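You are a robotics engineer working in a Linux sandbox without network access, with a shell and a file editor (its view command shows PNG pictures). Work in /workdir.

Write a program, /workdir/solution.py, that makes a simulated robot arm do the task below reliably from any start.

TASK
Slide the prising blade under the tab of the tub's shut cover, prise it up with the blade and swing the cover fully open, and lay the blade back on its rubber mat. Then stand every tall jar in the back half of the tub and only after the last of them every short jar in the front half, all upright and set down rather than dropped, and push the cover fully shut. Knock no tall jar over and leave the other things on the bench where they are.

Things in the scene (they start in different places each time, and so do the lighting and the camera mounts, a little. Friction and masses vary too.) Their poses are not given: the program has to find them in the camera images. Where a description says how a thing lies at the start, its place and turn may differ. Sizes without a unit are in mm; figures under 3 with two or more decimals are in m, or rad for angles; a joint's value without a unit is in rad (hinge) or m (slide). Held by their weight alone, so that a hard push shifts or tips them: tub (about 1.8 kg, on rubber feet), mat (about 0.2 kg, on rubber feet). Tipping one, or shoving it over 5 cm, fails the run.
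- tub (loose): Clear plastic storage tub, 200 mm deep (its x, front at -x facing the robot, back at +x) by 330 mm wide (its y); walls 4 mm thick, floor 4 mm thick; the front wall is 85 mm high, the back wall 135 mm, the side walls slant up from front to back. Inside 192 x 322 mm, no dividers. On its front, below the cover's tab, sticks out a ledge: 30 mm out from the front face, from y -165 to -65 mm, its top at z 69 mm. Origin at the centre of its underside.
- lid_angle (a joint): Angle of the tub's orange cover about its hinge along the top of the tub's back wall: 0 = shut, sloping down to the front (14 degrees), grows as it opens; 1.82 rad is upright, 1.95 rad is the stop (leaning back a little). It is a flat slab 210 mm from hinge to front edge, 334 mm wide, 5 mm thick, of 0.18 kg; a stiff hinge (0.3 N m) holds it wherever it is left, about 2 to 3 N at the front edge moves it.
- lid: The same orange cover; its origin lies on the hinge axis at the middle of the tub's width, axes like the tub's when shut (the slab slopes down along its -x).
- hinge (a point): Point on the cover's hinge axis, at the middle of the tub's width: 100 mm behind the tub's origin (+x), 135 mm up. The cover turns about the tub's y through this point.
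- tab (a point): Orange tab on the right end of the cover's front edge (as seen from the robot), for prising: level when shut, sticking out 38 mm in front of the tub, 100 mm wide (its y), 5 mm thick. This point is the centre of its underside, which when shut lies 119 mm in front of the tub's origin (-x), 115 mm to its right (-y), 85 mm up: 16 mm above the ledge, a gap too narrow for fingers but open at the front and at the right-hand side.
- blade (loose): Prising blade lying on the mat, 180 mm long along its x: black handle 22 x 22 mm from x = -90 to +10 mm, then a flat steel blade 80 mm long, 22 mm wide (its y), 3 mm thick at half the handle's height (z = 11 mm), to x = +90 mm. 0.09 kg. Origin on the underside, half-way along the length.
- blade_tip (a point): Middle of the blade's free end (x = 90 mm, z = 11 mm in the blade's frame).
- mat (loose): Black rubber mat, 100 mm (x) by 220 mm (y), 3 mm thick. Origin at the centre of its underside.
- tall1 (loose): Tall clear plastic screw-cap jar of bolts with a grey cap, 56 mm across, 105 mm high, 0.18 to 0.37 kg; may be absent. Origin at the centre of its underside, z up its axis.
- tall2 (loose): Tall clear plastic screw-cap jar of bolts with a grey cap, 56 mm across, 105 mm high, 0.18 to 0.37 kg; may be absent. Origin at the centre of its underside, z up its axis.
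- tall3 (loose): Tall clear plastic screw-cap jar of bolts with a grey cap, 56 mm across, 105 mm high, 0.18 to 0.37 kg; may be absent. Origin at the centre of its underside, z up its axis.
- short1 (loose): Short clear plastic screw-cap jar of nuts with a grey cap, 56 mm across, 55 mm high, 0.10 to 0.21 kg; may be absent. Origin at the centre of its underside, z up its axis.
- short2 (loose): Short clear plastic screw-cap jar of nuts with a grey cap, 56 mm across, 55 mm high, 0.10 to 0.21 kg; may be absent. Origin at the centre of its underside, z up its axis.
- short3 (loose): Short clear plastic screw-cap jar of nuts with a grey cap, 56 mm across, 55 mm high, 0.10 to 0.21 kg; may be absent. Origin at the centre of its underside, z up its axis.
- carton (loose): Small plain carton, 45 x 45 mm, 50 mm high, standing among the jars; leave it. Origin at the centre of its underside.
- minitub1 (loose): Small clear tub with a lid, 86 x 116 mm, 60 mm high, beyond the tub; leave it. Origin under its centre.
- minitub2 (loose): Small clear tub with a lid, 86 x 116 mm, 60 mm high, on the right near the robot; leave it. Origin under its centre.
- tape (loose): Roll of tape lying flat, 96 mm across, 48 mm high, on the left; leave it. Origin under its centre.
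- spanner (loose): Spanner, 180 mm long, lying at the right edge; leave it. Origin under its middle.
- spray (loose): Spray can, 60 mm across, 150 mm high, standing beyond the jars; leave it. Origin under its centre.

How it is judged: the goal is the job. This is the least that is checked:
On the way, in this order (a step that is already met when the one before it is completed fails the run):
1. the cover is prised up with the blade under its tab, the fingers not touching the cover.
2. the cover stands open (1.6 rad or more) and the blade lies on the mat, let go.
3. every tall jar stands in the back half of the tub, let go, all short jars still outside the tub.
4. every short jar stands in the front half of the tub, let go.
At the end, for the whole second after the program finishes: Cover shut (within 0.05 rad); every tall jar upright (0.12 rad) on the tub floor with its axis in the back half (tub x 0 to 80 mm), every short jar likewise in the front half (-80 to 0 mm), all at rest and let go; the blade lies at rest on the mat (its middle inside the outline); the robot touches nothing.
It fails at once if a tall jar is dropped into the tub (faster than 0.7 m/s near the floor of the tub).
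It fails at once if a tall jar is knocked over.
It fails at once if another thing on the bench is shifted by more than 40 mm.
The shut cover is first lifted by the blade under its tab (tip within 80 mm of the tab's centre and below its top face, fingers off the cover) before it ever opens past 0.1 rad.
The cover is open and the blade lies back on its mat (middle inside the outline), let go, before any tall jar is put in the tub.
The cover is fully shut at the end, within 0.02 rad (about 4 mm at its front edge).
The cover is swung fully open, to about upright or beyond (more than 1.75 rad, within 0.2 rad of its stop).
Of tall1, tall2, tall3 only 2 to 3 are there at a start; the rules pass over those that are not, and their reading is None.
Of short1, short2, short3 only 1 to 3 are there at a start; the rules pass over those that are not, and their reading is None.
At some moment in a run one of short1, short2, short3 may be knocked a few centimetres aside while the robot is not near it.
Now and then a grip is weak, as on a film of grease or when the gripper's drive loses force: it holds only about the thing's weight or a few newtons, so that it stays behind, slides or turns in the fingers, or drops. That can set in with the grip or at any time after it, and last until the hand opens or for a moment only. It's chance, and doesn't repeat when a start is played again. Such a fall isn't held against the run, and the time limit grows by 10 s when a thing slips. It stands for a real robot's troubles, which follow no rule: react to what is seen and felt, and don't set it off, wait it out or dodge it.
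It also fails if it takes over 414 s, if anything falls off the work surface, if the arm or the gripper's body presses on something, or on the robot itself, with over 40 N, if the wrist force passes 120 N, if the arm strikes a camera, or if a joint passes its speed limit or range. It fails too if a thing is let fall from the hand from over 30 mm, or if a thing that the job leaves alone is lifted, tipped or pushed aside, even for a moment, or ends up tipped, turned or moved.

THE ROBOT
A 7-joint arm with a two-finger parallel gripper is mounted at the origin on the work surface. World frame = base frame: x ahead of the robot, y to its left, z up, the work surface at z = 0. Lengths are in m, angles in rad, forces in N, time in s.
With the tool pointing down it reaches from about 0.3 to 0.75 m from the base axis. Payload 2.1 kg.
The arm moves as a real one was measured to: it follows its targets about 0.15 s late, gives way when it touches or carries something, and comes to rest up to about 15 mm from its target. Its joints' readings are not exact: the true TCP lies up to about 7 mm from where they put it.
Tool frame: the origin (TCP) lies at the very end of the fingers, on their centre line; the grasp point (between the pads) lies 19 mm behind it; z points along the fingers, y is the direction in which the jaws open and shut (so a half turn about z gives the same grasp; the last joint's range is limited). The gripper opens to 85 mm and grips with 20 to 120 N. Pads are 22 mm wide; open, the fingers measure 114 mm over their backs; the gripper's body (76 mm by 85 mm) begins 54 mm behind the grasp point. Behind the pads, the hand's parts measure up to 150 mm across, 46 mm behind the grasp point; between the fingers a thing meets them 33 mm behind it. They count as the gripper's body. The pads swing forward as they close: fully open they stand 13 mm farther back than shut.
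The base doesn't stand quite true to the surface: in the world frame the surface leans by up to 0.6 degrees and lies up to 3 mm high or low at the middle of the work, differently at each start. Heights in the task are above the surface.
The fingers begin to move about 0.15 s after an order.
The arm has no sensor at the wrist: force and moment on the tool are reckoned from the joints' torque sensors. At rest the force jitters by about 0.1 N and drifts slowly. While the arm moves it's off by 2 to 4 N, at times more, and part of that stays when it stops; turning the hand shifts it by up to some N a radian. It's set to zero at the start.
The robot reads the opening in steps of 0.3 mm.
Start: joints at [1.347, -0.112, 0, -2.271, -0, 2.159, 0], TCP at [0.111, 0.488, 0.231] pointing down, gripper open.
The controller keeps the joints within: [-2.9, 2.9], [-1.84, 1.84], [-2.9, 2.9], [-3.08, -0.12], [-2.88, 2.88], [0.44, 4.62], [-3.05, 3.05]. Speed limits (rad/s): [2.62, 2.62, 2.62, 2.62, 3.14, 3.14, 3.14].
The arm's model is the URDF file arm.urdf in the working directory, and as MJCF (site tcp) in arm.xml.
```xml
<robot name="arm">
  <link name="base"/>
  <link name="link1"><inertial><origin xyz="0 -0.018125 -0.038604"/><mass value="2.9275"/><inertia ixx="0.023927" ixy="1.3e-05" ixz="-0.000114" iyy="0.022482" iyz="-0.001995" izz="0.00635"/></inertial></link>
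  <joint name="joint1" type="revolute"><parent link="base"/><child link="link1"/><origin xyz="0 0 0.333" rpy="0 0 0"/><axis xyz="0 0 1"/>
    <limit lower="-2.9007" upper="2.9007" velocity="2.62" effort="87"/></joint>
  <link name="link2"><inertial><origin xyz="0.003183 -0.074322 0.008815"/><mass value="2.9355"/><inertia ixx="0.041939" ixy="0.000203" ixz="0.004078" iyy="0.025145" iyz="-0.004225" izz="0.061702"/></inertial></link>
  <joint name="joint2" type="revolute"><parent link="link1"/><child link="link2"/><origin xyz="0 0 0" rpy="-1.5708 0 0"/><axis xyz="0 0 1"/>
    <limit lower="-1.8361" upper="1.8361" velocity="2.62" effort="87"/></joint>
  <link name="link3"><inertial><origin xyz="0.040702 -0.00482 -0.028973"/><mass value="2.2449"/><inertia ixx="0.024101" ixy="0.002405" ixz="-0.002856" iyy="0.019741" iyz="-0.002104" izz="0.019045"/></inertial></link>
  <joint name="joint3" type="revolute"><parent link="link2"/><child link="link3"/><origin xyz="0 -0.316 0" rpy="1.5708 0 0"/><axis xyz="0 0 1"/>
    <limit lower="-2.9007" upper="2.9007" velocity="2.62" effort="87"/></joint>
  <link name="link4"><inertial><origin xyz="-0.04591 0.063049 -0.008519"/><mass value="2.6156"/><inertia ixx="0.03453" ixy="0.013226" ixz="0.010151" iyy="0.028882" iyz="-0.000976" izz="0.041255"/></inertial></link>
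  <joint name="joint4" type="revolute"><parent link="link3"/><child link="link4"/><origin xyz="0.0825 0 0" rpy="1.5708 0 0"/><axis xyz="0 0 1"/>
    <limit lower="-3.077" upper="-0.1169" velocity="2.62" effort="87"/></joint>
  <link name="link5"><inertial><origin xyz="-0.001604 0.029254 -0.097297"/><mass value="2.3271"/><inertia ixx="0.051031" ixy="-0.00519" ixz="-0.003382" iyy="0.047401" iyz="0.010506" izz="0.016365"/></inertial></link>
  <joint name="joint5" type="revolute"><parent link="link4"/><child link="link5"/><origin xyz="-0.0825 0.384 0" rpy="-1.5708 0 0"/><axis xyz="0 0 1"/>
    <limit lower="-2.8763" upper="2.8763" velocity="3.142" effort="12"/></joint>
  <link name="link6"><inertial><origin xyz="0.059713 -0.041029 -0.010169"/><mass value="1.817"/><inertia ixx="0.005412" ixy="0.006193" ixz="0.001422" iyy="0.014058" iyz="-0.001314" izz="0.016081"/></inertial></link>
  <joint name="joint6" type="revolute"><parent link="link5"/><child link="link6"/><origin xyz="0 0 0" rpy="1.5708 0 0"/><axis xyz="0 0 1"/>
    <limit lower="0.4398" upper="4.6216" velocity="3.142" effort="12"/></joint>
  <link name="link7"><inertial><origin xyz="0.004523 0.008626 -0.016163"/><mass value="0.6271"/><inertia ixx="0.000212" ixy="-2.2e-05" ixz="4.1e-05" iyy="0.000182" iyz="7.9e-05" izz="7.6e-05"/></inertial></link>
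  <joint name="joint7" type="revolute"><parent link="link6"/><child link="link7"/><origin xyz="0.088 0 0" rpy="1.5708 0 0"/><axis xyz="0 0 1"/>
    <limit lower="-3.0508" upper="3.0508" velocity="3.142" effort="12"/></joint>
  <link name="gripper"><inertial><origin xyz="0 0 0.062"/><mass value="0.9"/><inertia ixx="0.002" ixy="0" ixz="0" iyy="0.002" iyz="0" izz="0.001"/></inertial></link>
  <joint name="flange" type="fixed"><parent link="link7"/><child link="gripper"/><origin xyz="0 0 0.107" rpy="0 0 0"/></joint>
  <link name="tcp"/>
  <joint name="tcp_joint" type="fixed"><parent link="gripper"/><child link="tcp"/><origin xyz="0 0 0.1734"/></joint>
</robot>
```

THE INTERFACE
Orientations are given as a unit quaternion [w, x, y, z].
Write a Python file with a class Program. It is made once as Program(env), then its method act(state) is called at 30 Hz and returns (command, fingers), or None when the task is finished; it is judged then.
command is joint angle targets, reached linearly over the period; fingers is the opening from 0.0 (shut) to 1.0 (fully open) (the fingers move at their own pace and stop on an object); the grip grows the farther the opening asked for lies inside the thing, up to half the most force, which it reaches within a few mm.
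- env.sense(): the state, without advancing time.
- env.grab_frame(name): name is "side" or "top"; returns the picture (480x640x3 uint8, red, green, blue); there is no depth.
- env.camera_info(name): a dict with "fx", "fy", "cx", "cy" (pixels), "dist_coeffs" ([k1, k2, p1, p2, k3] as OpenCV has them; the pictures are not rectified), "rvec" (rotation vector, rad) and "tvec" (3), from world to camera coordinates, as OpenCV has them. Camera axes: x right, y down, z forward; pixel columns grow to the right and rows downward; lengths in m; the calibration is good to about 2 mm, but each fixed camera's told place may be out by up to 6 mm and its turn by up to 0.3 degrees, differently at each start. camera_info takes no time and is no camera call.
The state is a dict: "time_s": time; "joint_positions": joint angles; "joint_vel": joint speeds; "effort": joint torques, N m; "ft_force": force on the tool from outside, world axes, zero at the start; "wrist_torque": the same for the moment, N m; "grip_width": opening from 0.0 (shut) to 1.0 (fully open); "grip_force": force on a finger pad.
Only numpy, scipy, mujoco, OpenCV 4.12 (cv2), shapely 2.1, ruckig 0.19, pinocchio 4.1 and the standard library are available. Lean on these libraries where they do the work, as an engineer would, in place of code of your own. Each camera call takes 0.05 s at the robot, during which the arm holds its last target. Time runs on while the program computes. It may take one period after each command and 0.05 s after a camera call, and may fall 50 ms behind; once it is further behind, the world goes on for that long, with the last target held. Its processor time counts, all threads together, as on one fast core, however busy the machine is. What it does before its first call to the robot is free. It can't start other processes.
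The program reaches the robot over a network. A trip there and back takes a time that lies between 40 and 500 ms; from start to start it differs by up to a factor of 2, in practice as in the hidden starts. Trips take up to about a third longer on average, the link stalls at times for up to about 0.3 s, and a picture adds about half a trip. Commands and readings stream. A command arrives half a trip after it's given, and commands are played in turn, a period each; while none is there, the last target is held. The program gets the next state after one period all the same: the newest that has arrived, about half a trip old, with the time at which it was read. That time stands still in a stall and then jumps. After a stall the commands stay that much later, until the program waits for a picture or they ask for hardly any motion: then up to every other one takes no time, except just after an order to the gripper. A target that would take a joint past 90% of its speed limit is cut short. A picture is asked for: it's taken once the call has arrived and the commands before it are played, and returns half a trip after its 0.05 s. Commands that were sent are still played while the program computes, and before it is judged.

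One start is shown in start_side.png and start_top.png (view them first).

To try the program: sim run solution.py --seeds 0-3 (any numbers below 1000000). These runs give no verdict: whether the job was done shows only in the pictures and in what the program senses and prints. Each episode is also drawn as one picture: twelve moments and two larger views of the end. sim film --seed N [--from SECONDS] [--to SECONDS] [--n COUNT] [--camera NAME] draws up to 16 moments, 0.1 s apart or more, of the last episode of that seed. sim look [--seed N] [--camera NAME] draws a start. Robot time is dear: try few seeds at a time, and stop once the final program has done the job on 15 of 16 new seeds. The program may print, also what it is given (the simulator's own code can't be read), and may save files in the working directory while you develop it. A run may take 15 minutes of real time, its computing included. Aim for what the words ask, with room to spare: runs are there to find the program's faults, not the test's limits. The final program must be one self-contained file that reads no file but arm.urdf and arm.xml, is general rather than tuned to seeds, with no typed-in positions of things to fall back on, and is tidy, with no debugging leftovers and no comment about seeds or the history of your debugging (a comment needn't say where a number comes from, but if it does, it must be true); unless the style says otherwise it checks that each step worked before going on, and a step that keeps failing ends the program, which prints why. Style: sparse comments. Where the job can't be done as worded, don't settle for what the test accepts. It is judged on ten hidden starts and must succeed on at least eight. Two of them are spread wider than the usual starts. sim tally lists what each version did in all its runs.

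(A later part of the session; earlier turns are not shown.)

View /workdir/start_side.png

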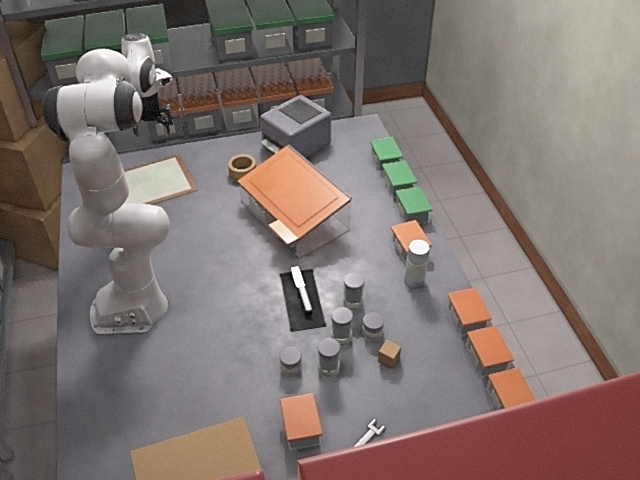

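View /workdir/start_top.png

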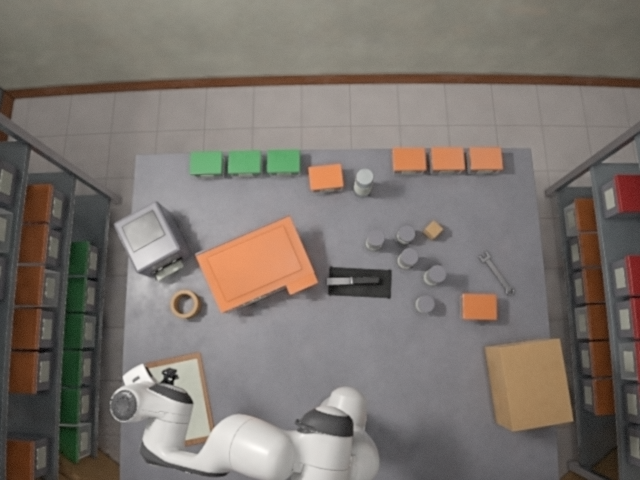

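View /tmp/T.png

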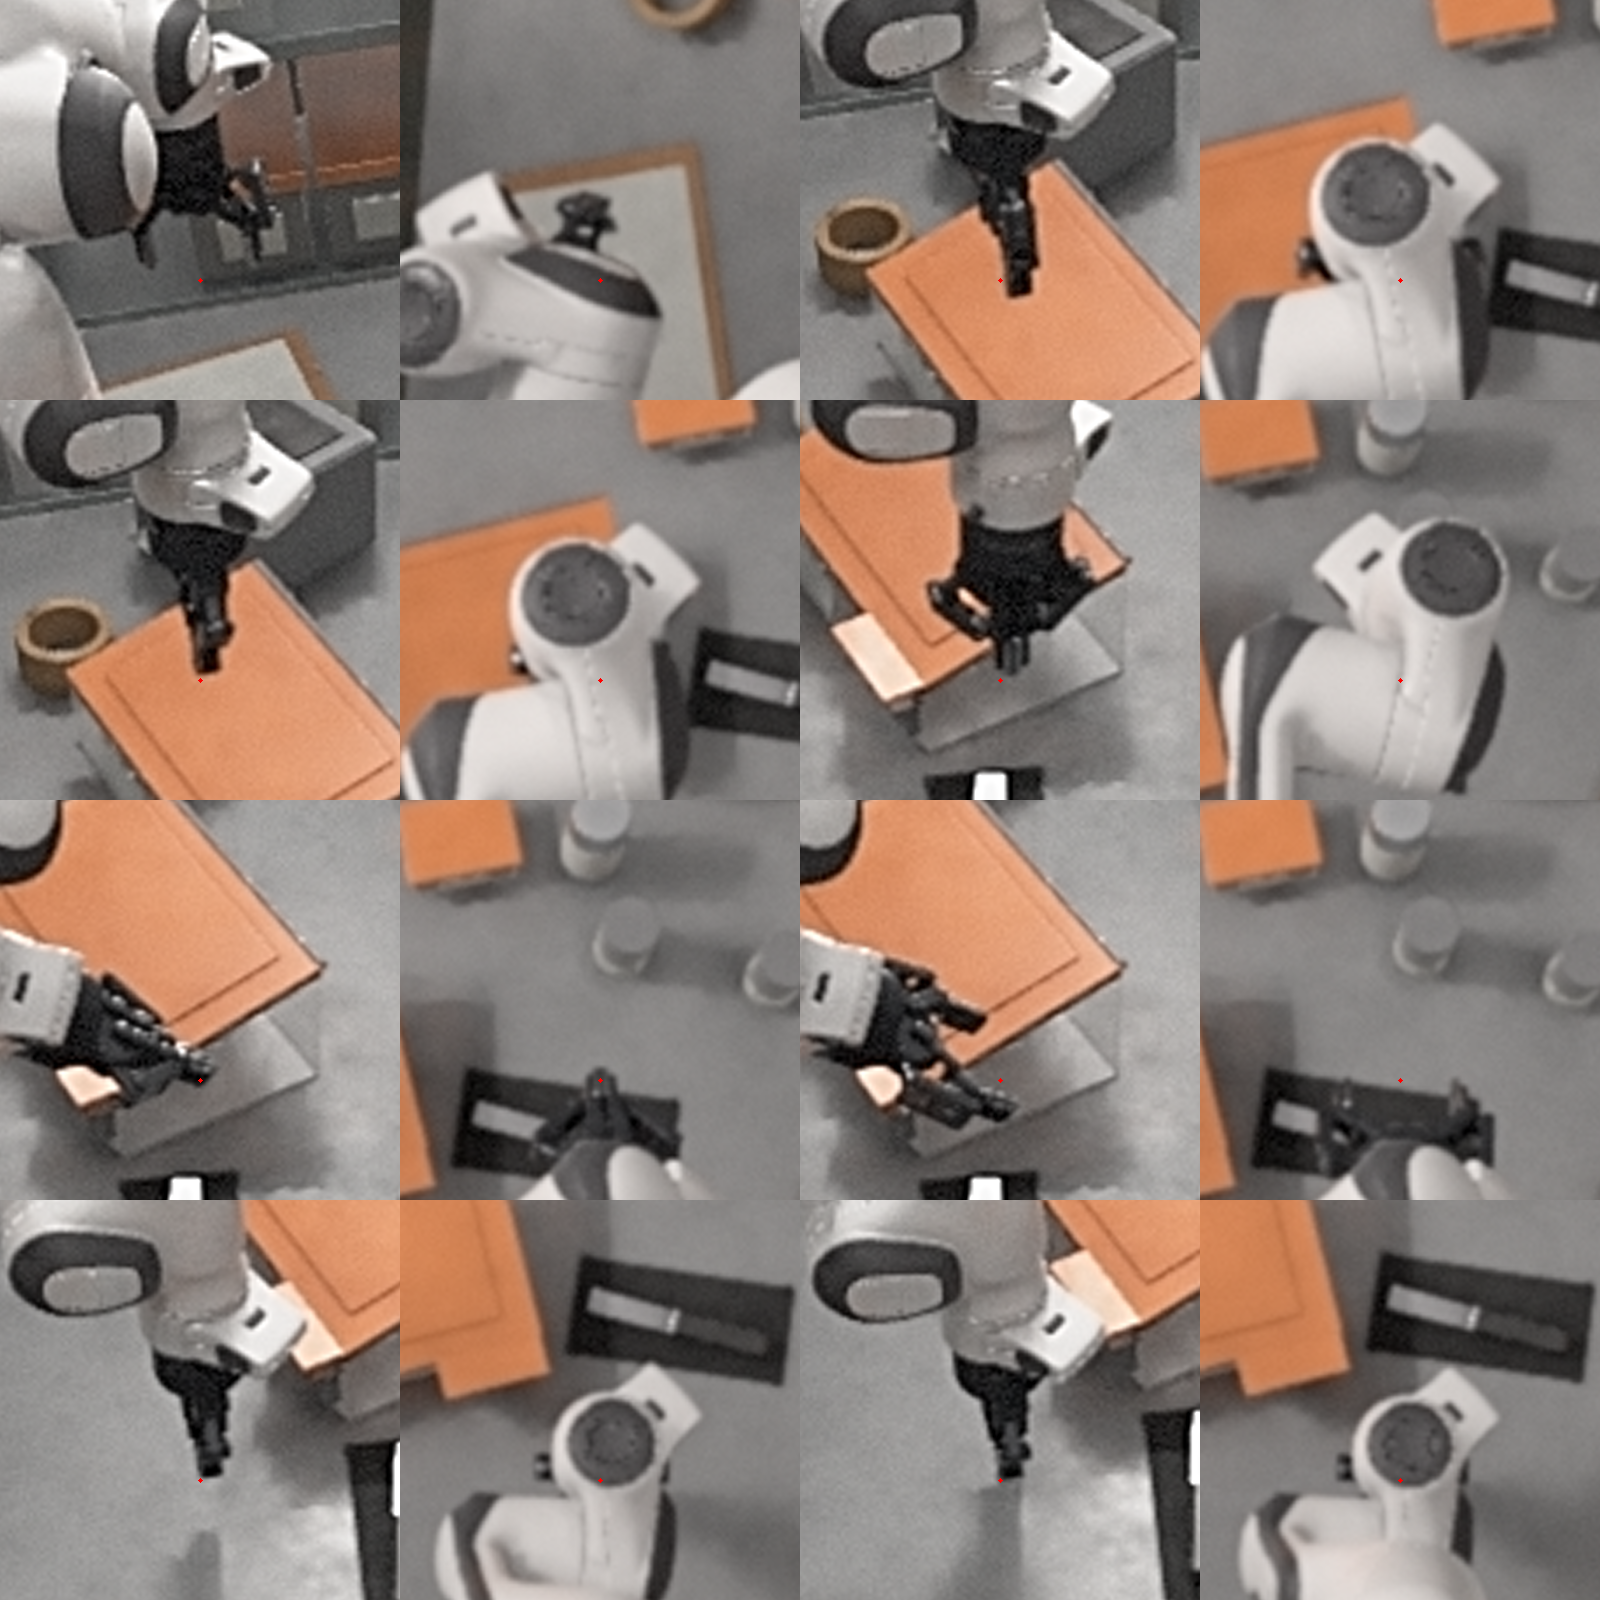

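```bash
cd /workdir; cat > dev/id.py <<'E'
import sys;sys.path.insert(0,'dev')
from exp1 import *
from scipy.optimize import least_squares
np.set_printoptions(precision=2,suppress=True,linewidth=170)
log,ims,info=pickle.load(open('data/exp1.pkl','rb'));a=Arm()
def jac(q):
    J=np.zeros((6,7));a.fk(q);mujoco.mj_comPos(a.m,a.d);mujoco.mj_jacSite(a.m,a.d,J[:3],J[3:],0);return J
t=np.array([l[0]['time_s'] for l in log]);Q=np.array([l[0]['joint_positions'] for l in log]);V=np.array([l[0]['joint_vel'] for l in log]);C=np.array([l[1] for l in log]);tag=np.array([l[3] for l in log])
E=np.array([l[0]['effort'] for l in log])
print(np.diff(t)[:60])
Kq=np.array([40,30,50,25,35,25,10.])
for kx in (400,750):
  print(kx)
  for i in (112,248,352,544,704,864,1008,1160,1312):
    J=jac(Q[i]);K=np.diag(Kq)+J.T@np.diag([kx]*3+[15]*3)@J
    print(tag[i],K@(C[i]-Q[i]))
# regression while sliding
from scipy.ndimage import uniform_filter1d
Js=np.array([jac(q) for q in Q]);Vs=uniform_filter1d(V,3,axis=0);A=uniform_filter1d(np.gradient(Vs,axis=0)*30,3,axis=0)
MA=[];G=[]
for q,v,ac in zip(Q,Vs,A):
    a.d.qpos[:]=q;a.d.qvel[:]=0;a.d.qacc[:]=0;mujoco.mj_inverse(a.m,a.d);g=a.d.qfrc_inverse.copy();G.append(g)
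    a.d.qvel[:]=v;a.d.qacc[:]=ac;mujoco.mj_inverse(a.m,a.d);MA.append(a.d.qfrc_inverse-g)
MA=np.array(MA);G=np.array(G);print(G[[112,544]],E[[112,544]])
ok=np.ones(len(t),bool);ok[400:450]=0;ok[285:330]=0;ok[660:765]=0;ok[:12]=0
W=(abs(Vs)>0.008)&ok[:,None]
print(W.sum(0))
for d in (5,6,7,8):
  e=np.roll(C,d,0)-Q
  def res(x):
    Kx=np.r_[[x[0]]*3,[x[1]]*3];Dx=np.r_[[x[2]]*3,[x[3]]*3];off=x[32]
    J=Js.copy()
    for i in range(len(J)):pass
    z=np.array([a.fk(q)[1][:,2] for q in Q]) if 0 else Z
    J[:,:3]+=np.cross(J[:,3:].transpose(0,2,1),-off*z[:,None]).transpose(0,2,1)
    tau=Kq*e-x[4:11]*Vs+np.einsum('nij,ni->nj',J,Kx*np.einsum('nij,nj->ni',J,e)-Dx*np.einsum('nij,nj->ni',J,Vs))
    return ((tau-x[11:18]*np.sign(Vs)-x[18:25]-x[25]*MA)*W).ravel()
  Z=np.array([a.fk(q)[1][:,2] for q in Q])
  r=least_squares(res,np.r_[400,15,37,2,4,6,5,5,3,2,1,np.ones(7)*.5,np.zeros(7),1,np.zeros(6),.1],loss='soft_l1',f_scale=.2,x_scale='jac')
  x=r.x;print(d,r.cost,x[:4],'D',x[4:11],'F',x[11:18],'b',x[18:25],x[25],x[32])
E
python dev/id.py
```

```text
[0.55 0.03 0.03 0.03 0.03 0.03 0.03 0.03 0.   0.03 0.08 0.02 0.03 0.03 0.03 0.04 0.02 0.01 0.03 0.06 0.02 0.03 0.04 0.03 0.01 0.03 0.06 0.03 0.03 0.04 0.03 0.03 0.03
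 0.04 0.03 0.03 0.03 0.03 0.03 0.03 0.03 0.03 0.03 0.03 0.01 0.03 0.06 0.02 0.03 0.03 0.04 0.03 0.03 0.05 0.02 0.03 0.03 0.02 0.04 0.03]
400
a [-1.23  0.12  0.54  0.57 -0.   -1.5   0.53]
b [-0.68 -0.69  1.    2.06 -0.23  1.4  -0.47]
c [-1.08  0.04 -1.03  1.31  0.87  1.21 -0.45]
d [ 0.37 -0.74 -0.24  1.4  -0.55  1.02  0.47]
e [ 0.41  1.28 -0.17  1.16 -0.53  1.58  0.47]
f [ 0.35 -0.73 -0.23 -1.09 -0.51 -1.43  0.49]
g [ 0.32 -0.83 -0.26 -0.31 -0.48 -1.19  0.52]
h [-0.7   0.54 -0.59 -0.05 -0.54 -1.33  0.35]
i [-0.58 -1.23 -0.11 -0.2  -0.74 -0.04 -0.47]
750
a [-1.35 -0.4   0.43  0.85 -0.05 -1.61  0.53]
b [-0.84 -1.28  0.85  3.43 -0.3   2.17 -0.47]
c [-1.92 -0.31 -1.75  2.02  0.77  1.45 -0.45]
d [ 0.51 -1.28 -0.12  2.41 -0.54  1.46  0.47]
e [ 0.6   1.48  0.02  1.78 -0.55  1.89  0.47]
f [ 0.51 -0.75 -0.08 -1.73 -0.51 -1.78  0.49]
g [ 0.49 -1.1  -0.11 -0.43 -0.48 -1.31  0.52]
h [-1.02  0.58 -0.89 -0.17 -0.54 -1.38  0.35]
i [-0.98 -1.53 -0.47 -0.19 -0.75 -0.1  -0.47]
[[  0.   -20.94  -0.11  23.75   0.72   2.45  -0.  ]
 [  0.   -17.61  -0.13  14.6    0.25   2.39   0.  ]] [[ -0.13 -20.63   1.49  25.39   0.85   1.53   0.39]
 [  1.08 -18.54   0.32  16.97  -0.66   3.34   0.23]]
[398 548  48 406  32 356 354]
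5 52.120208957992084 [ 0.   -2.94  0.   -0.6 ] D [  7.36   6.41 -17.13   5.56   7.28   5.19   2.02] F [0.55 0.71 0.19 0.34 1.04 0.85 0.24] b [-0.09 -0.29  0.99 -0.02  0.5  -0.22  0.08] 0.6639792854662299 -999.0692799148811
6 44.654941918786456 [13.83  3.99 -5.95  0.91] D [ 7.76  6.4  -3.12  5.66  5.94  4.7   1.61] F [0.47 0.66 0.4  0.39 0.89 0.8  0.35] b [-0.11 -0.3   0.46 -0.02  0.39 -0.21  0.06] 0.5450131824079288 0.04272779134766014
7 38.287005139992715 [ 7.23  5.26 -8.2   0.98] D [6.75 5.8  1.62 5.08 4.59 4.25 1.31] F [0.44 0.65 0.41 0.36 0.84 0.81 0.37] b [-0.1  -0.3   0.39 -0.02  0.28 -0.23  0.05] 0.40891403306325064 0.0740986398953322
8 34.10253809386913 [-4.27  5.85 -9.75  0.86] D [5.6  5.15 5.89 4.38 3.33 3.82 1.02] F [0.41 0.64 0.39 0.33 0.83 0.8  0.38] b [-0.1  -0.29  0.36 -0.03  0.17 -0.24  0.06] 0.28225155693930826 0.09785542957528896
```

```bash
cd /workdir; cat > dev/id2.py <<'E'
import sys;sys.path.insert(0,'dev')
from exp1 import *
from scipy.optimize import least_squares
np.set_printoptions(precision=2,suppress=True,linewidth=170)
log,ims,info=pickle.load(open('data/exp1.pkl','rb'));a=Arm()
def jac(q,off):
    J=np.zeros((6,7));p,R=a.fk(q);mujoco.mj_comPos(a.m,a.d);mujoco.mj_jac(a.m,a.d,J[:3],J[3:],p-off*R[:,2],8);return J
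Q=np.array([l[0]['joint_positions'] for l in log]);V=np.array([l[0]['joint_vel'] for l in log]);C=np.array([l[1] for l in log]);tag=np.array([l[3] for l in log])
Kq=np.array([40,30,50,25,35,25,10.])
for kx,off in ((400,.173),(750,.173),(400,0)):
  print(kx,off)
  for i in (112,248,352,544,704,864,1008,1160,1312):
    J=jac(Q[i],off);K=np.diag(Kq)+J.T@np.diag([kx]*3+[15]*3)@J
    print(tag[i],K@(C[i]-Q[i]), np.sign(np.round((Q[i]-Q[i-45])*1e3/2)))
E
python dev/id2.py
```

```text
400 0.173
a [-1.04  0.19  0.72  1.08  0.07 -1.16  0.53] [-1.  1.  1.  1.  0. -1.  1.]
b [-0.61 -0.3   1.07  1.33 -0.17  0.8  -0.47] [-1.  1.  0.  1.  0.  1. -1.]
c [-0.22  0.16 -0.27  1.2   0.88  0.86 -0.45] [ 1. -1.  1. -1.  1.  1. -1.]
d [ 0.51 -0.34 -0.1   0.72 -0.6   0.63  0.47] [ 1.  1.  0. -1.  0.  1.  0.]
e [ 0.5   1.78 -0.08  0.4  -0.57  1.12  0.47] [0. 1. 0. 1. 0. 1. 0.]
f [ 0.44 -1.19 -0.13 -0.37 -0.55 -0.99  0.49] [ 0. -1.  0. -1.  0. -1.  0.]
g [ 0.42 -1.12 -0.15  0.24 -0.53 -0.92  0.52] [1. 0. 0. 0. 0. 0. 1.]
h [-0.57  0.28 -0.46  0.72 -0.5  -1.11  0.35] [ 0.  1. -1.  1.  0. -1.  0.]
i [-0.5  -1.3  -0.05 -0.32 -0.68  0.03 -0.47] [-1. -1.  0. -1.  0.  0. -1.]
750 0.173
a [-0.99 -0.27  0.77  1.79  0.07 -0.98  0.53] [-1.  1.  1.  1.  0. -1.  1.]
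b [-0.7  -0.55  0.97  2.06 -0.18  1.04 -0.47] [-1.  1.  0.  1.  0.  1. -1.]
c [-0.31 -0.09 -0.34  1.81  0.78  0.81 -0.45] [ 1. -1.  1. -1.  1.  1. -1.]
d [ 0.77 -0.54  0.15  1.15 -0.63  0.74  0.47] [ 1.  1.  0. -1.  0.  1.  0.]
e [ 0.77  2.43  0.2   0.34 -0.63  1.02  0.47] [0. 1. 0. 1. 0. 1. 0.]
f [ 0.7  -1.61  0.11 -0.39 -0.59 -0.95  0.49] [ 0. -1.  0. -1.  0. -1.  0.]
g [ 0.67 -1.64  0.09  0.59 -0.57 -0.8   0.52] [1. 0. 0. 0. 0. 0. 1.]
h [-0.76  0.1  -0.65  1.27 -0.48 -0.98  0.35] [ 0.  1. -1.  1.  0. -1.  0.]
i [-0.82 -1.66 -0.36 -0.4  -0.63  0.04 -0.47] [-1. -1.  0. -1.  0.  0. -1.]
400 0
a [-1.23  0.12  0.54  0.57 -0.   -1.5   0.53] [-1.  1.  1.  1.  0. -1.  1.]
b [-0.68 -0.69  1.    2.06 -0.23  1.4  -0.47] [-1.  1.  0.  1.  0.  1. -1.]
c [-1.08  0.04 -1.03  1.31  0.87  1.21 -0.45] [ 1. -1.  1. -1.  1.  1. -1.]
d [ 0.37 -0.74 -0.24  1.4  -0.55  1.02  0.47] [ 1.  1.  0. -1.  0.  1.  0.]
e [ 0.41  1.28 -0.17  1.16 -0.53  1.58  0.47] [0. 1. 0. 1. 0. 1. 0.]
f [ 0.35 -0.73 -0.23 -1.09 -0.51 -1.43  0.49] [ 0. -1.  0. -1.  0. -1.  0.]
g [ 0.32 -0.83 -0.26 -0.31 -0.48 -1.19  0.52] [1. 0. 0. 0. 0. 0. 1.]
h [-0.7   0.54 -0.59 -0.05 -0.54 -1.33  0.35] [ 0.  1. -1.  1.  0. -1.  0.]
i [-0.58 -1.23 -0.11 -0.2  -0.74 -0.04 -0.47] [-1. -1.  0. -1.  0.  0. -1.]
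```

```bash
cd /workdir; cat > dev/v1.py <<'E'
import sys;sys.path.insert(0,'dev')
from m import *
class Cam:
    def __init__(s,i):
        s.K=np.array([[i['fx'],0,i['cx']],[0,i['fy'],i['cy']],[0,0,1]]);s.R=cv2.Rodrigues(i['rvec'])[0];s.t=i['tvec'];s.d=i['dist_coeffs']
        s.maps=cv2.initUndistortRectifyMap(s.K,s.d,None,s.K,(640,480),cv2.CV_32FC1)
    def und(s,im):return cv2.remap(im.astype(np.float32),*s.maps,cv2.INTER_CUBIC,borderMode=cv2.BORDER_REPLICATE)
    def ortho(s,im,z,o=(.2,-.6),r=.002,n=(350,400)):
        H=s.K@np.c_[s.R[:,0]*r,s.R[:,1]*r,s.R@[o[0],o[1],z]+s.t]
        return cv2.warpPerspective(im,H,n,flags=cv2.INTER_CUBIC|cv2.WARP_INVERSE_MAP,borderMode=cv2.BORDER_REPLICATE)
def circ(o,r=14,eps=.006):
    L=cv2.GaussianBlur(np.log(np.maximum(o,0)+10),(0,0),1.0)
    gx=cv2.Sobel(L,-1,1,0)/8;gy=cv2.Sobel(L,-1,0,1)/8
    xx,yy,xy=(gx*gx).mean(2),(gy*gy).mean(2),(gx*gy).mean(2);n=xx+yy+eps**2
    y,x=np.mgrid[-18:19,-18:19];rr=np.hypot(x,y);ph=np.arctan2(y,x);w=np.exp(-.5*((rr-r)/.7)**2);w/=w.sum()
    S=cv2.filter2D((xx-yy)/n,-1,w*np.cos(2*ph))+cv2.filter2D(2*xy/n,-1,w*np.sin(2*ph))
    k=(rr<r-4.5)*1.;I=cv2.filter2D((xx+yy)/n,-1,k/k.sum())
    return S-I
if __name__=='__main__':
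  T=[]
  for s in range(20):
    d=load(s);c=Cam(d['info']['top']);im=c.und(np.mean(d['im']['top'],0));o=c.ortho(im,.08);S=circ(o)
    pk=np.argwhere((S==cv2.dilate(S,np.ones((21,21))))&(S>.2));v=np.clip((o-128)*1.5+128,0,255).astype(np.uint8)
    print(s,np.round(sorted([S[a,b] for a,b in pk])[::-1],2))
    for a,b in pk:cv2.putText(v,'%d'%(S[a,b]*100),(b-8,a+4),0,.4,(255,255,0))
    T.append(v)
  g=lambda L,c:np.vstack([np.hstack(L[i:i+c]) for i in range(0,len(L),c)])[...,::-1]
  cv2.imwrite('/tmp/T.png',g(T,5))
E
python dev/v1.py
```

View /tmp/T.png

```text
0 [0.78 0.6  0.42 0.4  0.24 0.23 0.22 0.22]
1 [0.75 0.71 0.56 0.41 0.28 0.27 0.25 0.24 0.21 0.21 0.2 ]
2 [0.55 0.49 0.44 0.41 0.2 ]
3 [0.5  0.47 0.46 0.42 0.42 0.37 0.22 0.2 ]
4 [0.64 0.53 0.5  0.4  0.23]
5 [0.78 0.48 0.44 0.42 0.37 0.33 0.22]
6 [0.71 0.55 0.4  0.39 0.35 0.26]
7 [0.75 0.58 0.53 0.49 0.44 0.41 0.21]
8 [0.78 0.51 0.49 0.43 0.41 0.37 0.23 0.22 0.21 0.21 0.21]
9 [0.76 0.48 0.45 0.38]
10 [0.76 0.47 0.35 0.3  0.29 0.22]
11 [0.72 0.61 0.61 0.57 0.24 0.22]
12 [0.69 0.5  0.46 0.21 0.21]
13 [0.74 0.59 0.52 0.51 0.47 0.3 ]
14 [0.95 0.52 0.39 0.36 0.36 0.34 0.33]
15 [0.6  0.57 0.32 0.31 0.27 0.26 0.26]
16 [0.77 0.53 0.52 0.51 0.47 0.31 0.22]
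17 [0.79 0.48 0.47 0.31]
18 [0.73 0.65 0.64 0.59 0.55 0.24 0.21 0.2 ]
19 [0.81 0.57 0.53 0.4  0.3  0.26]
```

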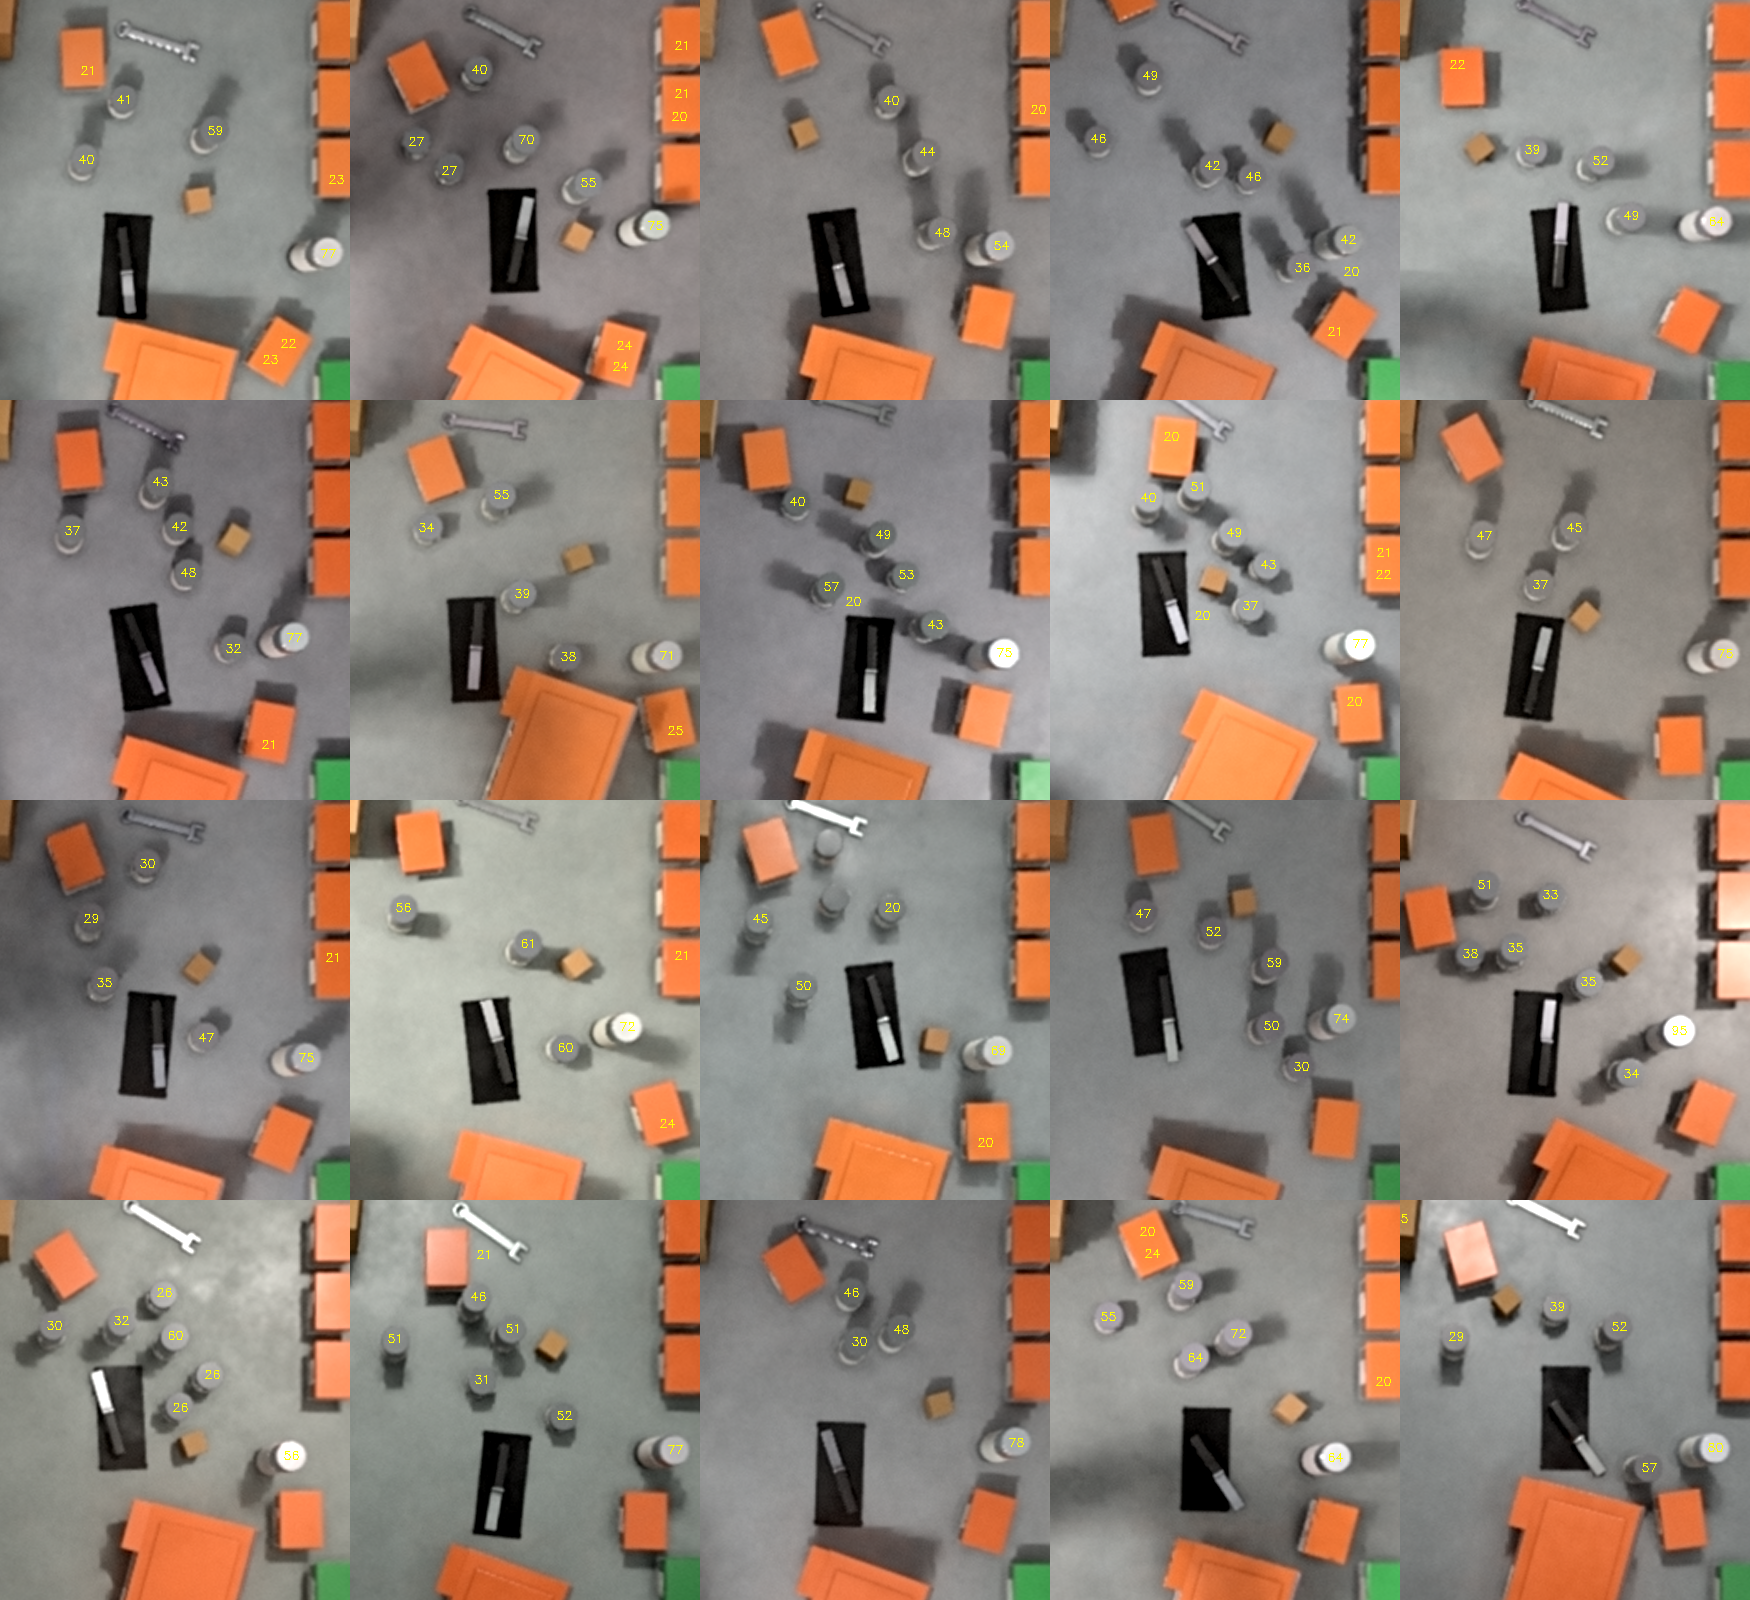

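```bash
cd /workdir; cat > dev/v2.py <<'E'
import sys;sys.path.insert(0,'dev')
from v1 import *
def circ(o,r=14,eps=.004):
    L=cv2.GaussianBlur(np.log(np.maximum(o,0)+10),(0,0),1.0)
    gx=cv2.Sobel(L,-1,1,0)/8;gy=cv2.Sobel(L,-1,0,1)/8
    xx,yy,xy=(gx*gx).mean(2),(gy*gy).mean(2),(gx*gy).mean(2);n=xx+yy+eps**2
    y,x=np.mgrid[-18:19,-18:19];rr=np.hypot(x,y);ph=np.arctan2(y,x);w=np.exp(-.5*((rr-r)/.7)**2);w/=w.sum()
    S=cv2.filter2D((xx-yy)/n,-1,w*np.cos(2*ph))+cv2.filter2D(2*xy/n,-1,w*np.sin(2*ph))
    k=(rr<r-5)*1.;I=cv2.filter2D(np.sqrt(xx+yy),-1,k/k.sum())
    m=cv2.filter2D(o,-1,k/k.sum());sat=(m.max(2)-m.min(2))/m.max(2)
    return S,I,sat
for s in range(20):
    d=load(s);c=Cam(d['info']['top']);im=c.und(np.mean(d['im']['top'],0));o=c.ortho(im,.08);S,I,sat=circ(o)
    S=S-np.maximum(I-.004,0)*30-(sat>.25)
    pk=np.argwhere((S==cv2.dilate(S,np.ones((31,31))))&(S>.2))
    print(s,' '.join('%.2f/%.0f'%x for x in sorted([(S[a,b],I[a,b]*1e3) for a,b in pk])[::-1][:10]))
E
python dev/v2.py
```

```text
0 0.97/3 0.75/2 0.58/2 0.58/2 0.40/5 0.40/7 0.38/3 0.37/3 0.37/4 0.32/3
1 0.96/3 0.83/2 0.68/2 0.67/3 0.60/4 0.55/6 0.53/3 0.40/8 0.39/4 0.38/6
2 0.93/5 0.70/3 0.70/3 0.63/3 0.51/6 0.50/9 0.49/12 0.42/3 0.41/3 0.37/4
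3 0.76/4 0.71/3 0.70/3 0.70/3 0.59/2 0.56/8 0.56/2 0.51/6 0.46/8 0.44/4
4 0.95/4 0.75/3 0.68/2 0.65/3 0.42/4 0.42/8 0.40/4 0.36/3 0.35/3 0.32/3
5 0.96/3 0.64/3 0.62/3 0.61/2 0.56/3 0.54/2 0.42/4 0.38/4 0.36/3 0.34/5
6 0.97/3 0.70/2 0.63/3 0.59/3 0.59/3 0.42/7 0.39/5 0.37/4 0.36/5 0.36/3
7 0.99/3 0.81/4 0.78/3 0.74/3 0.70/3 0.62/3 0.53/5 0.43/7 0.40/2 0.39/4
8 0.99/3 0.71/2 0.66/2 0.61/2 0.53/2 0.51/2 0.45/4 0.38/2 0.38/4 0.32/6
9 0.98/3 0.68/2 0.58/2 0.56/3 0.50/5 0.37/4 0.36/6 0.36/3 0.35/4 0.35/2
10 0.95/3 0.66/3 0.65/4 0.65/2 0.59/4 0.41/3 0.41/6 0.37/7 0.35/3 0.34/8
11 0.98/3 0.83/3 0.80/3 0.77/2 0.62/7 0.48/5 0.41/6 0.36/2 0.36/4 0.35/2
12 0.97/4 0.72/3 0.69/3 0.55/4 0.53/8 0.51/5 0.47/4 0.39/3 0.39/3 0.38/3
13 0.98/3 0.78/3 0.78/3 0.67/2 0.67/3 0.52/3 0.46/6 0.45/4 0.42/3 0.40/5
14 0.99/1 0.71/2 0.67/4 0.67/3 0.63/3 0.62/4 0.62/3 0.45/4 0.42/8 0.41/3
15 0.94/5 0.87/3 0.67/5 0.64/4 0.59/4 0.56/3 0.45/2 0.44/6 0.42/11 0.41/3
16 0.98/3 0.75/3 0.75/3 0.73/3 0.73/3 0.48/3 0.47/2 0.37/4 0.36/4 0.34/3
17 0.96/2 0.69/3 0.65/2 0.51/3 0.49/7 0.40/3 0.39/7 0.35/3 0.34/3 0.32/2
18 0.95/4 0.88/2 0.83/2 0.77/2 0.72/3 0.51/7 0.49/8 0.45/4 0.44/4 0.43/4
19 0.97/3 0.75/2 0.75/3 0.71/3 0.58/3 0.42/3 0.40/5 0.39/3 0.39/11 0.37/5
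```

```bash
cd /workdir; cat > dev/a_motion.py <<'E'
"""Prise the tub's cover open with the blade, stand the jars in the tub and shut the cover."""
from collections import deque
from dataclasses import dataclass
from functools import cached_property

import cv2
import mujoco
import numpy as np
import ruckig
import shapely
from scipy.ndimage import map_coordinates
from scipy.optimize import least_squares
from scipy.spatial.transform import Rotation
from shapely import affinity

cv2.setNumThreads(1)

DT = 1 / 30
UP = np.array([0.0, 0.0, 1.0])

# Approximate impedance and joint friction of the arm, used to cancel its dead band.
JOINT_STIFFNESS = np.array([40.0, 30.0, 50.0, 25.0, 35.0, 25.0, 10.0])
FLANGE_STIFFNESS = np.array([400.0, 400.0, 400.0, 15.0, 15.0, 15.0])
JOINT_FRICTION = np.array([0.45, 0.9, 0.6, 0.8, 0.55, 0.8, 0.36])
MAX_OPENING = 0.085


class Failure(Exception):
    """A step that cannot be completed."""


def wrap(angle):
    return (angle + np.pi) % (2 * np.pi) - np.pi


def heading(yaw):
    return np.array([np.cos(yaw), np.sin(yaw), 0.0])


def azimuth(p):
    return np.arctan2(p[1], p[0])


def hand_rotation(yaw, tilt):
    """Fingers down with the tool's x along yaw, then tilted about the jaw axis to point that way."""
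    return Rotation.from_euler("ZYX", [yaw, -tilt, np.pi]).as_matrix()


def pose(p, yaw, tilt=0.0):
    return np.array([*p, yaw, tilt])


def raised(hand, z):
    return np.array([*hand[:2], z, *hand[3:]])


class Kinematics:
    """Arm model in terms of the joints' readings."""

    def __init__(self):
        self.model = mujoco.MjModel.from_xml_path("arm.xml")
        self.data = mujoco.MjData(self.model)
        self.site = self.model.site("tcp").id
        self.flange = self.model.body("gripper").id
        self.offset = np.zeros(7)
        self.limits = self.model.jnt_range + [0.06, -0.06]

    def fk(self, q):
        self.data.qpos[:] = q + self.offset
        mujoco.mj_kinematics(self.model, self.data)
        return self.data.site_xpos[self.site].copy(), self.data.site_xmat[self.site].reshape(3, 3).copy()

    def jacobian(self, point):
        """At a world point on the hand, for the joints last given to fk."""
        jac = np.zeros((6, 7))
        mujoco.mj_comPos(self.model, self.data)
        mujoco.mj_jac(self.model, self.data, jac[:3], jac[3:], point, self.flange)
        return jac

    def stiffness(self, q):
        self.fk(q)
        jac = self.jacobian(self.data.xpos[self.flange])
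        return np.diag(JOINT_STIFFNESS) + jac.T @ (FLANGE_STIFFNESS[:, None] * jac)

    def ik(self, hand, q):
        """Joints for a hand pose, with the spare freedom keeping joints 3 and 5 near zero."""
        rotation = hand_rotation(*hand[3:])
        rest = np.array([0, 0, 1.0, 0, 0.3, 0, 0])
        weights = np.linalg.inv(np.diag(rest + 0.05))
        for _ in range(60):
            p, r = self.fk(q)
            error = np.r_[hand[:3] - p, cv2.Rodrigues(rotation @ r.T)[0].ravel()]
            jac = self.jacobian(p)
            pull = -weights @ (rest * q)
            step = pull + weights @ jac.T @ np.linalg.solve(jac @ weights @ jac.T + 1e-6 * np.eye(6), error - jac @ pull)
            q = q + step * min(1.0, 0.2 / max(np.abs(step).max(), 1e-9))
            if np.abs(step).max() < 1e-4:
                break
        if np.abs(error).max() > 1e-3 or (q < self.limits[:, 0]).any() or (q > self.limits[:, 1]).any():
            raise Failure(f"the hand pose {np.round(hand, 3)} is out of reach")
        return q

    def reaches(self, hand):
        turn = azimuth(hand)
        try:
            self.ik(hand, np.array([turn, 0.3, 0, -2.1, 0, 2.4, turn - hand[3]]))
        except Failure:
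            return False
        return True


class Robot:
    """Motions as generators that yield once per control period."""

    def __init__(self, state):
        self.kin = Kinematics()
        self.state = state
        self.ref = np.array(state["joint_positions"])
        p, r = self.kin.fk(self.ref)
        self.hand = pose(p, azimuth(r[:, 0]))
        self.opening = MAX_OPENING
        self.aim = self.ref.copy()
        self.trim = np.zeros(7)
        self.sliding = np.zeros(7)
        self.trimming = True
        self.trail = deque([self.ref], maxlen=20)
        self.forces = deque([np.zeros(3)], maxlen=12)

    @property
    def q(self):
        return np.array(self.state["joint_positions"])

    @property
    def tcp(self):
        return self.kin.fk(self.q)[0]

    @property
    def width(self):
        return self.state["grip_width"] * MAX_OPENING

    def force(self, samples=3):
        return np.mean(list(self.forces)[-samples:], axis=0)

    def observe(self, state):
        self.state = state
        self.forces.append(np.array(state["ft_force"]))

    def command(self):
        """The reference, plus a slow trim of the error off its recent path, plus friction feed-forward."""
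        self.trail.append(self.ref)
        trail = np.array(self.trail)
        if self.trimming and np.ptp(trail, axis=0).max() < 0.15:
            errors = trail - self.q
            error = errors[np.argmin((errors ** 2).sum(axis=1))]
            error -= np.clip(error, -0.0005, 0.0005)
            self.trim = np.clip(self.trim + 1.3 * DT * error, -0.04, 0.04)
        aim = self.ref + self.trim
        self.sliding = np.clip(self.sliding + (aim - self.aim) / 0.002, -1, 1)
        self.aim = aim
        target = aim + np.linalg.solve(self.kin.stiffness(aim), JOINT_FRICTION * self.sliding)
        return target, self.opening / MAX_OPENING

    def wait(self, seconds):
        for _ in range(round(seconds / DT)):
            yield

    def follow(self, hands, speed, until=None):
        """Run through closely spaced hand poses; True if until() cut the motion short."""
        hands = np.array([self.hand, *hands])
        joints = [self.ref]
        for hand in hands[1:]:
            joints.append(self.kin.ik(hand, joints[-1]))
        joints = np.array(joints)
        spans = np.maximum(np.linalg.norm(np.diff(hands[:, :3], axis=0), axis=1) / speed,
                           np.abs(np.diff(joints, axis=0)).max(axis=1) / min(1.4, 12 * speed))
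        knots = np.r_[0, np.cumsum(spans + 1e-6)]
        plan, profile = ruckig.InputParameter(1), ruckig.Trajectory(1)
        ramp = 0.15 + speed
        plan.target_position = [knots[-1]]
        plan.max_velocity, plan.max_acceleration, plan.max_jerk = [1.0], [1 / ramp], [4 / ramp ** 2]
        ruckig.Ruckig(1).calculate(plan, profile)
        table = np.hstack([hands, joints]).T
        for t in np.arange(DT, profile.duration + DT, DT):
            s = profile.at_time(min(t, profile.duration))[0][0]
            row = np.array([np.interp(s, knots, column) for column in table])
            self.hand, self.ref = row[:5], row[5:]
            yield
            if until and until():
                return True
        return False

    def line(self, goal, speed=0.15, until=None):
        change = np.abs(goal - self.hand)
        count = int(max(change[:3].max() / 0.012, change[3:].max() / 0.08)) + 2
        return (yield from self.follow(np.linspace(self.hand, goal, count)[1:], speed, until))

    def swing(self, goal, speed=0.4, until=None):
        """Like line, but curving round the base."""
        ends = [[np.hypot(*h[:2]), azimuth(h), *h[2:]] for h in (self.hand, goal)]
        change = np.abs(goal - self.hand)
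        path = np.linspace(*ends, int(max(change[:3].max() / 0.02, change[3:].max() / 0.1)) + 2)[1:]
        hands = np.c_[path[:, 0] * np.cos(path[:, 1]), path[:, 0] * np.sin(path[:, 1]), path[:, 2:]]
        return (yield from self.follow(hands, speed, until))

    def settle(self, tolerance=0.0015, timeout=3.0):
        yield from self.wait(0.5)
        rotation = hand_rotation(*self.hand[3:])
        for _ in range(round(timeout / DT)):
            p, r = self.kin.fk(self.q)
            if (np.linalg.norm(p - self.hand[:3]) < tolerance and np.abs(r - rotation).max() < 8 * tolerance
                    and np.abs(self.state["joint_vel"]).max() < 0.02):
                return
            yield

    def halt(self):
        """Come fully to rest, as for a picture."""
        self.trimming = False
        yield from self.wait(0.4)
        for _ in range(60):
            if np.abs(self.state["joint_vel"]).max() < 0.015:
                break
            yield
        self.trimming = True
E
cat > dev/b_exp2.py <<'E'

import pickle,os
class Program:
    def __init__(s,env):
        s.env=env;s.r=None;s.g=s.run();s.log=[];s.ims=[];s.tag=''
    def act(s,st):
        if s.r is None:s.r=Robot(st)
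        s.r.observe(st)
        try:next(s.g)
        except StopIteration:
            info={n:s.env.camera_info(n) for n in('side','top')}
            f='data/e2_%d.pkl'%int(abs(info['top']['tvec'][1])*1e7);print(f)
            pickle.dump((s.log,s.ims,info),open(f,'wb'));return None
        c=s.r.command();s.log.append((st,s.r.ref.copy(),c[0],s.r.hand.copy(),s.tag,s.r.trim.copy()))
        return c
    def pic(s):
        yield from s.r.halt()
        im={n:s.env.grab_frame(n) for n in('side','top')}
        s.ims.append((s.env.sense(),im))
    def run(s):
        r=s.r
        yield from s.pic();r.opening=0
        for p,t,dy in [((.45,.35,.22),.95,0),((.6,.22,.22),.95,0),((.5,.1,.2),.95,0),((.5,.1,.2),0,0),((.5,.1,.2),0,1.3),((.68,.0,.22),.95,0),((.62,-.25,.2),.95,0),((.45,-.35,.2),.95,0),((.45,-.3,.16),.26,-.8),((.6,-.15,.2),0,0)]:
            s.tag='mv';yield from r.swing(pose(p,azimuth(p)+dy,t));yield from s.pic()
        for p,t,dy in [((.55,-.25,.19),.26,.7),((.58,.2,.2),.26,0),((.33,-.05,.05),0,1.)]:
            s.tag='mv';yield from r.swing(pose((*p[:2],.3),azimuth(p)+dy,t));yield from r.line(pose(np.array(p)+.04*UP,azimuth(p)+dy,t))
            s.tag='settle';yield from r.settle()
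            s.tag='down';yield from r.line(pose(p,azimuth(p)+dy,t),.04)
            s.tag='settle';yield from r.settle()
            s.tag='side';yield from r.line(r.hand+[.02,.03,0,0,0],.02)
            s.tag='settle';yield from r.settle()
            s.tag='up';yield from r.line(r.hand+[0,0,.05,0,0],.05)
        s.tag='touch';yield from r.line(raised(r.hand,.025),.1);yield from r.settle();f0=r.force(10)[2]
        yield from r.line(raised(r.hand,-.02),.012,lambda:r.force()[2]-f0>6);r.trimming=False
        yield from s.pic();print(r.tcp)
E
cat dev/a_motion.py dev/b_exp2.py > dev/exp2.py; time sim run dev/exp2.py --seeds 1-2
```

```text
seed 1: stopped at 19.02 s: the program stopped with an error, or used up its computing time (19.02 s)
  peaks (forces smoothed over 0.04 s; joint_speed as a share of its limit): {'wrist_N': 1.43, 'joint_speed': 0.47}
  printed:
    Traceback (most recent call last):
      File "/workdir/dev/exp2.py", line 232, in act
        try:next(s.g)
            ~~~~^^^^^
      File "/workdir/dev/exp2.py", line 247, in run
        s.tag='mv';yield from r.swing(pose(p,azimuth(p)+dy,t));yield from s.pic()
                   ^^^^^^^^^^^^^^^^^^^^^^^^^^^^^^^^^^^^^^^^^^^
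      File "/workdir/dev/exp2.py", line 203, in swing
        return (yield from self.follow(hands, speed, until))
                ^^^^^^^^^^^^^^^^^^^^^^^^^^^^^^^^^^^^^^^^^^^
      File "/workdir/dev/exp2.py", line 172, in follow
        joints.append(self.kin.ik(hand, joints[-1]))
                      ~~~~~~~~~~~^^^^^^^^^^^^^^^^^^
      File "/workdir/dev/exp2.py", line 100, in ik
        raise Failure(f"the hand pose {np.round(hand, 3)} is out of reach")
    program.Failure: the hand pose [ 0.654 -0.157  0.208 -0.236  0.95 ] is out of reach
seed 2: stopped at 17.61 s: the program stopped with an error, or used up its computing time (17.61 s)
  peaks (forces smoothed over 0.04 s; joint_speed as a share of its limit): {'wrist_N': 1.77, 'joint_speed': 0.46}
  printed:
    Traceback (most recent call last):
      File "/workdir/dev/exp2.py", line 232, in act
        try:next(s.g)
            ~~~~^^^^^
      File "/workdir/dev/exp2.py", line 247, in run
        s.tag='mv';yield from r.swing(pose(p,azimuth(p)+dy,t));yield from s.pic()
                   ^^^^^^^^^^^^^^^^^^^^^^^^^^^^^^^^^^^^^^^^^^^
      File "/workdir/dev/exp2.py", line 203, in swing
        return (yield from self.follow(hands, speed, until))
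                ^^^^^^^^^^^^^^^^^^^^^^^^^^^^^^^^^^^^^^^^^^^
      File "/workdir/dev/exp2.py", line 172, in follow
        joints.append(self.kin.ik(hand, joints[-1]))
                      ~~~~~~~~~~~^^^^^^^^^^^^^^^^^^
      File "/workdir/dev/exp2.py", line 100, in ik
        raise Failure(f"the hand pose {np.round(hand, 3)} is out of reach")
    program.Failure: the hand pose [ 0.654 -0.157  0.208 -0.236  0.95 ] is out of reach
seed 1 drawn, picture: /workdir/pics/film_23_1.png
seed 2 drawn, picture: /workdir/pics/film_23_2.png
2 run

real	0m44.705s
user	0m0.051s
sys	0m0.016s
```

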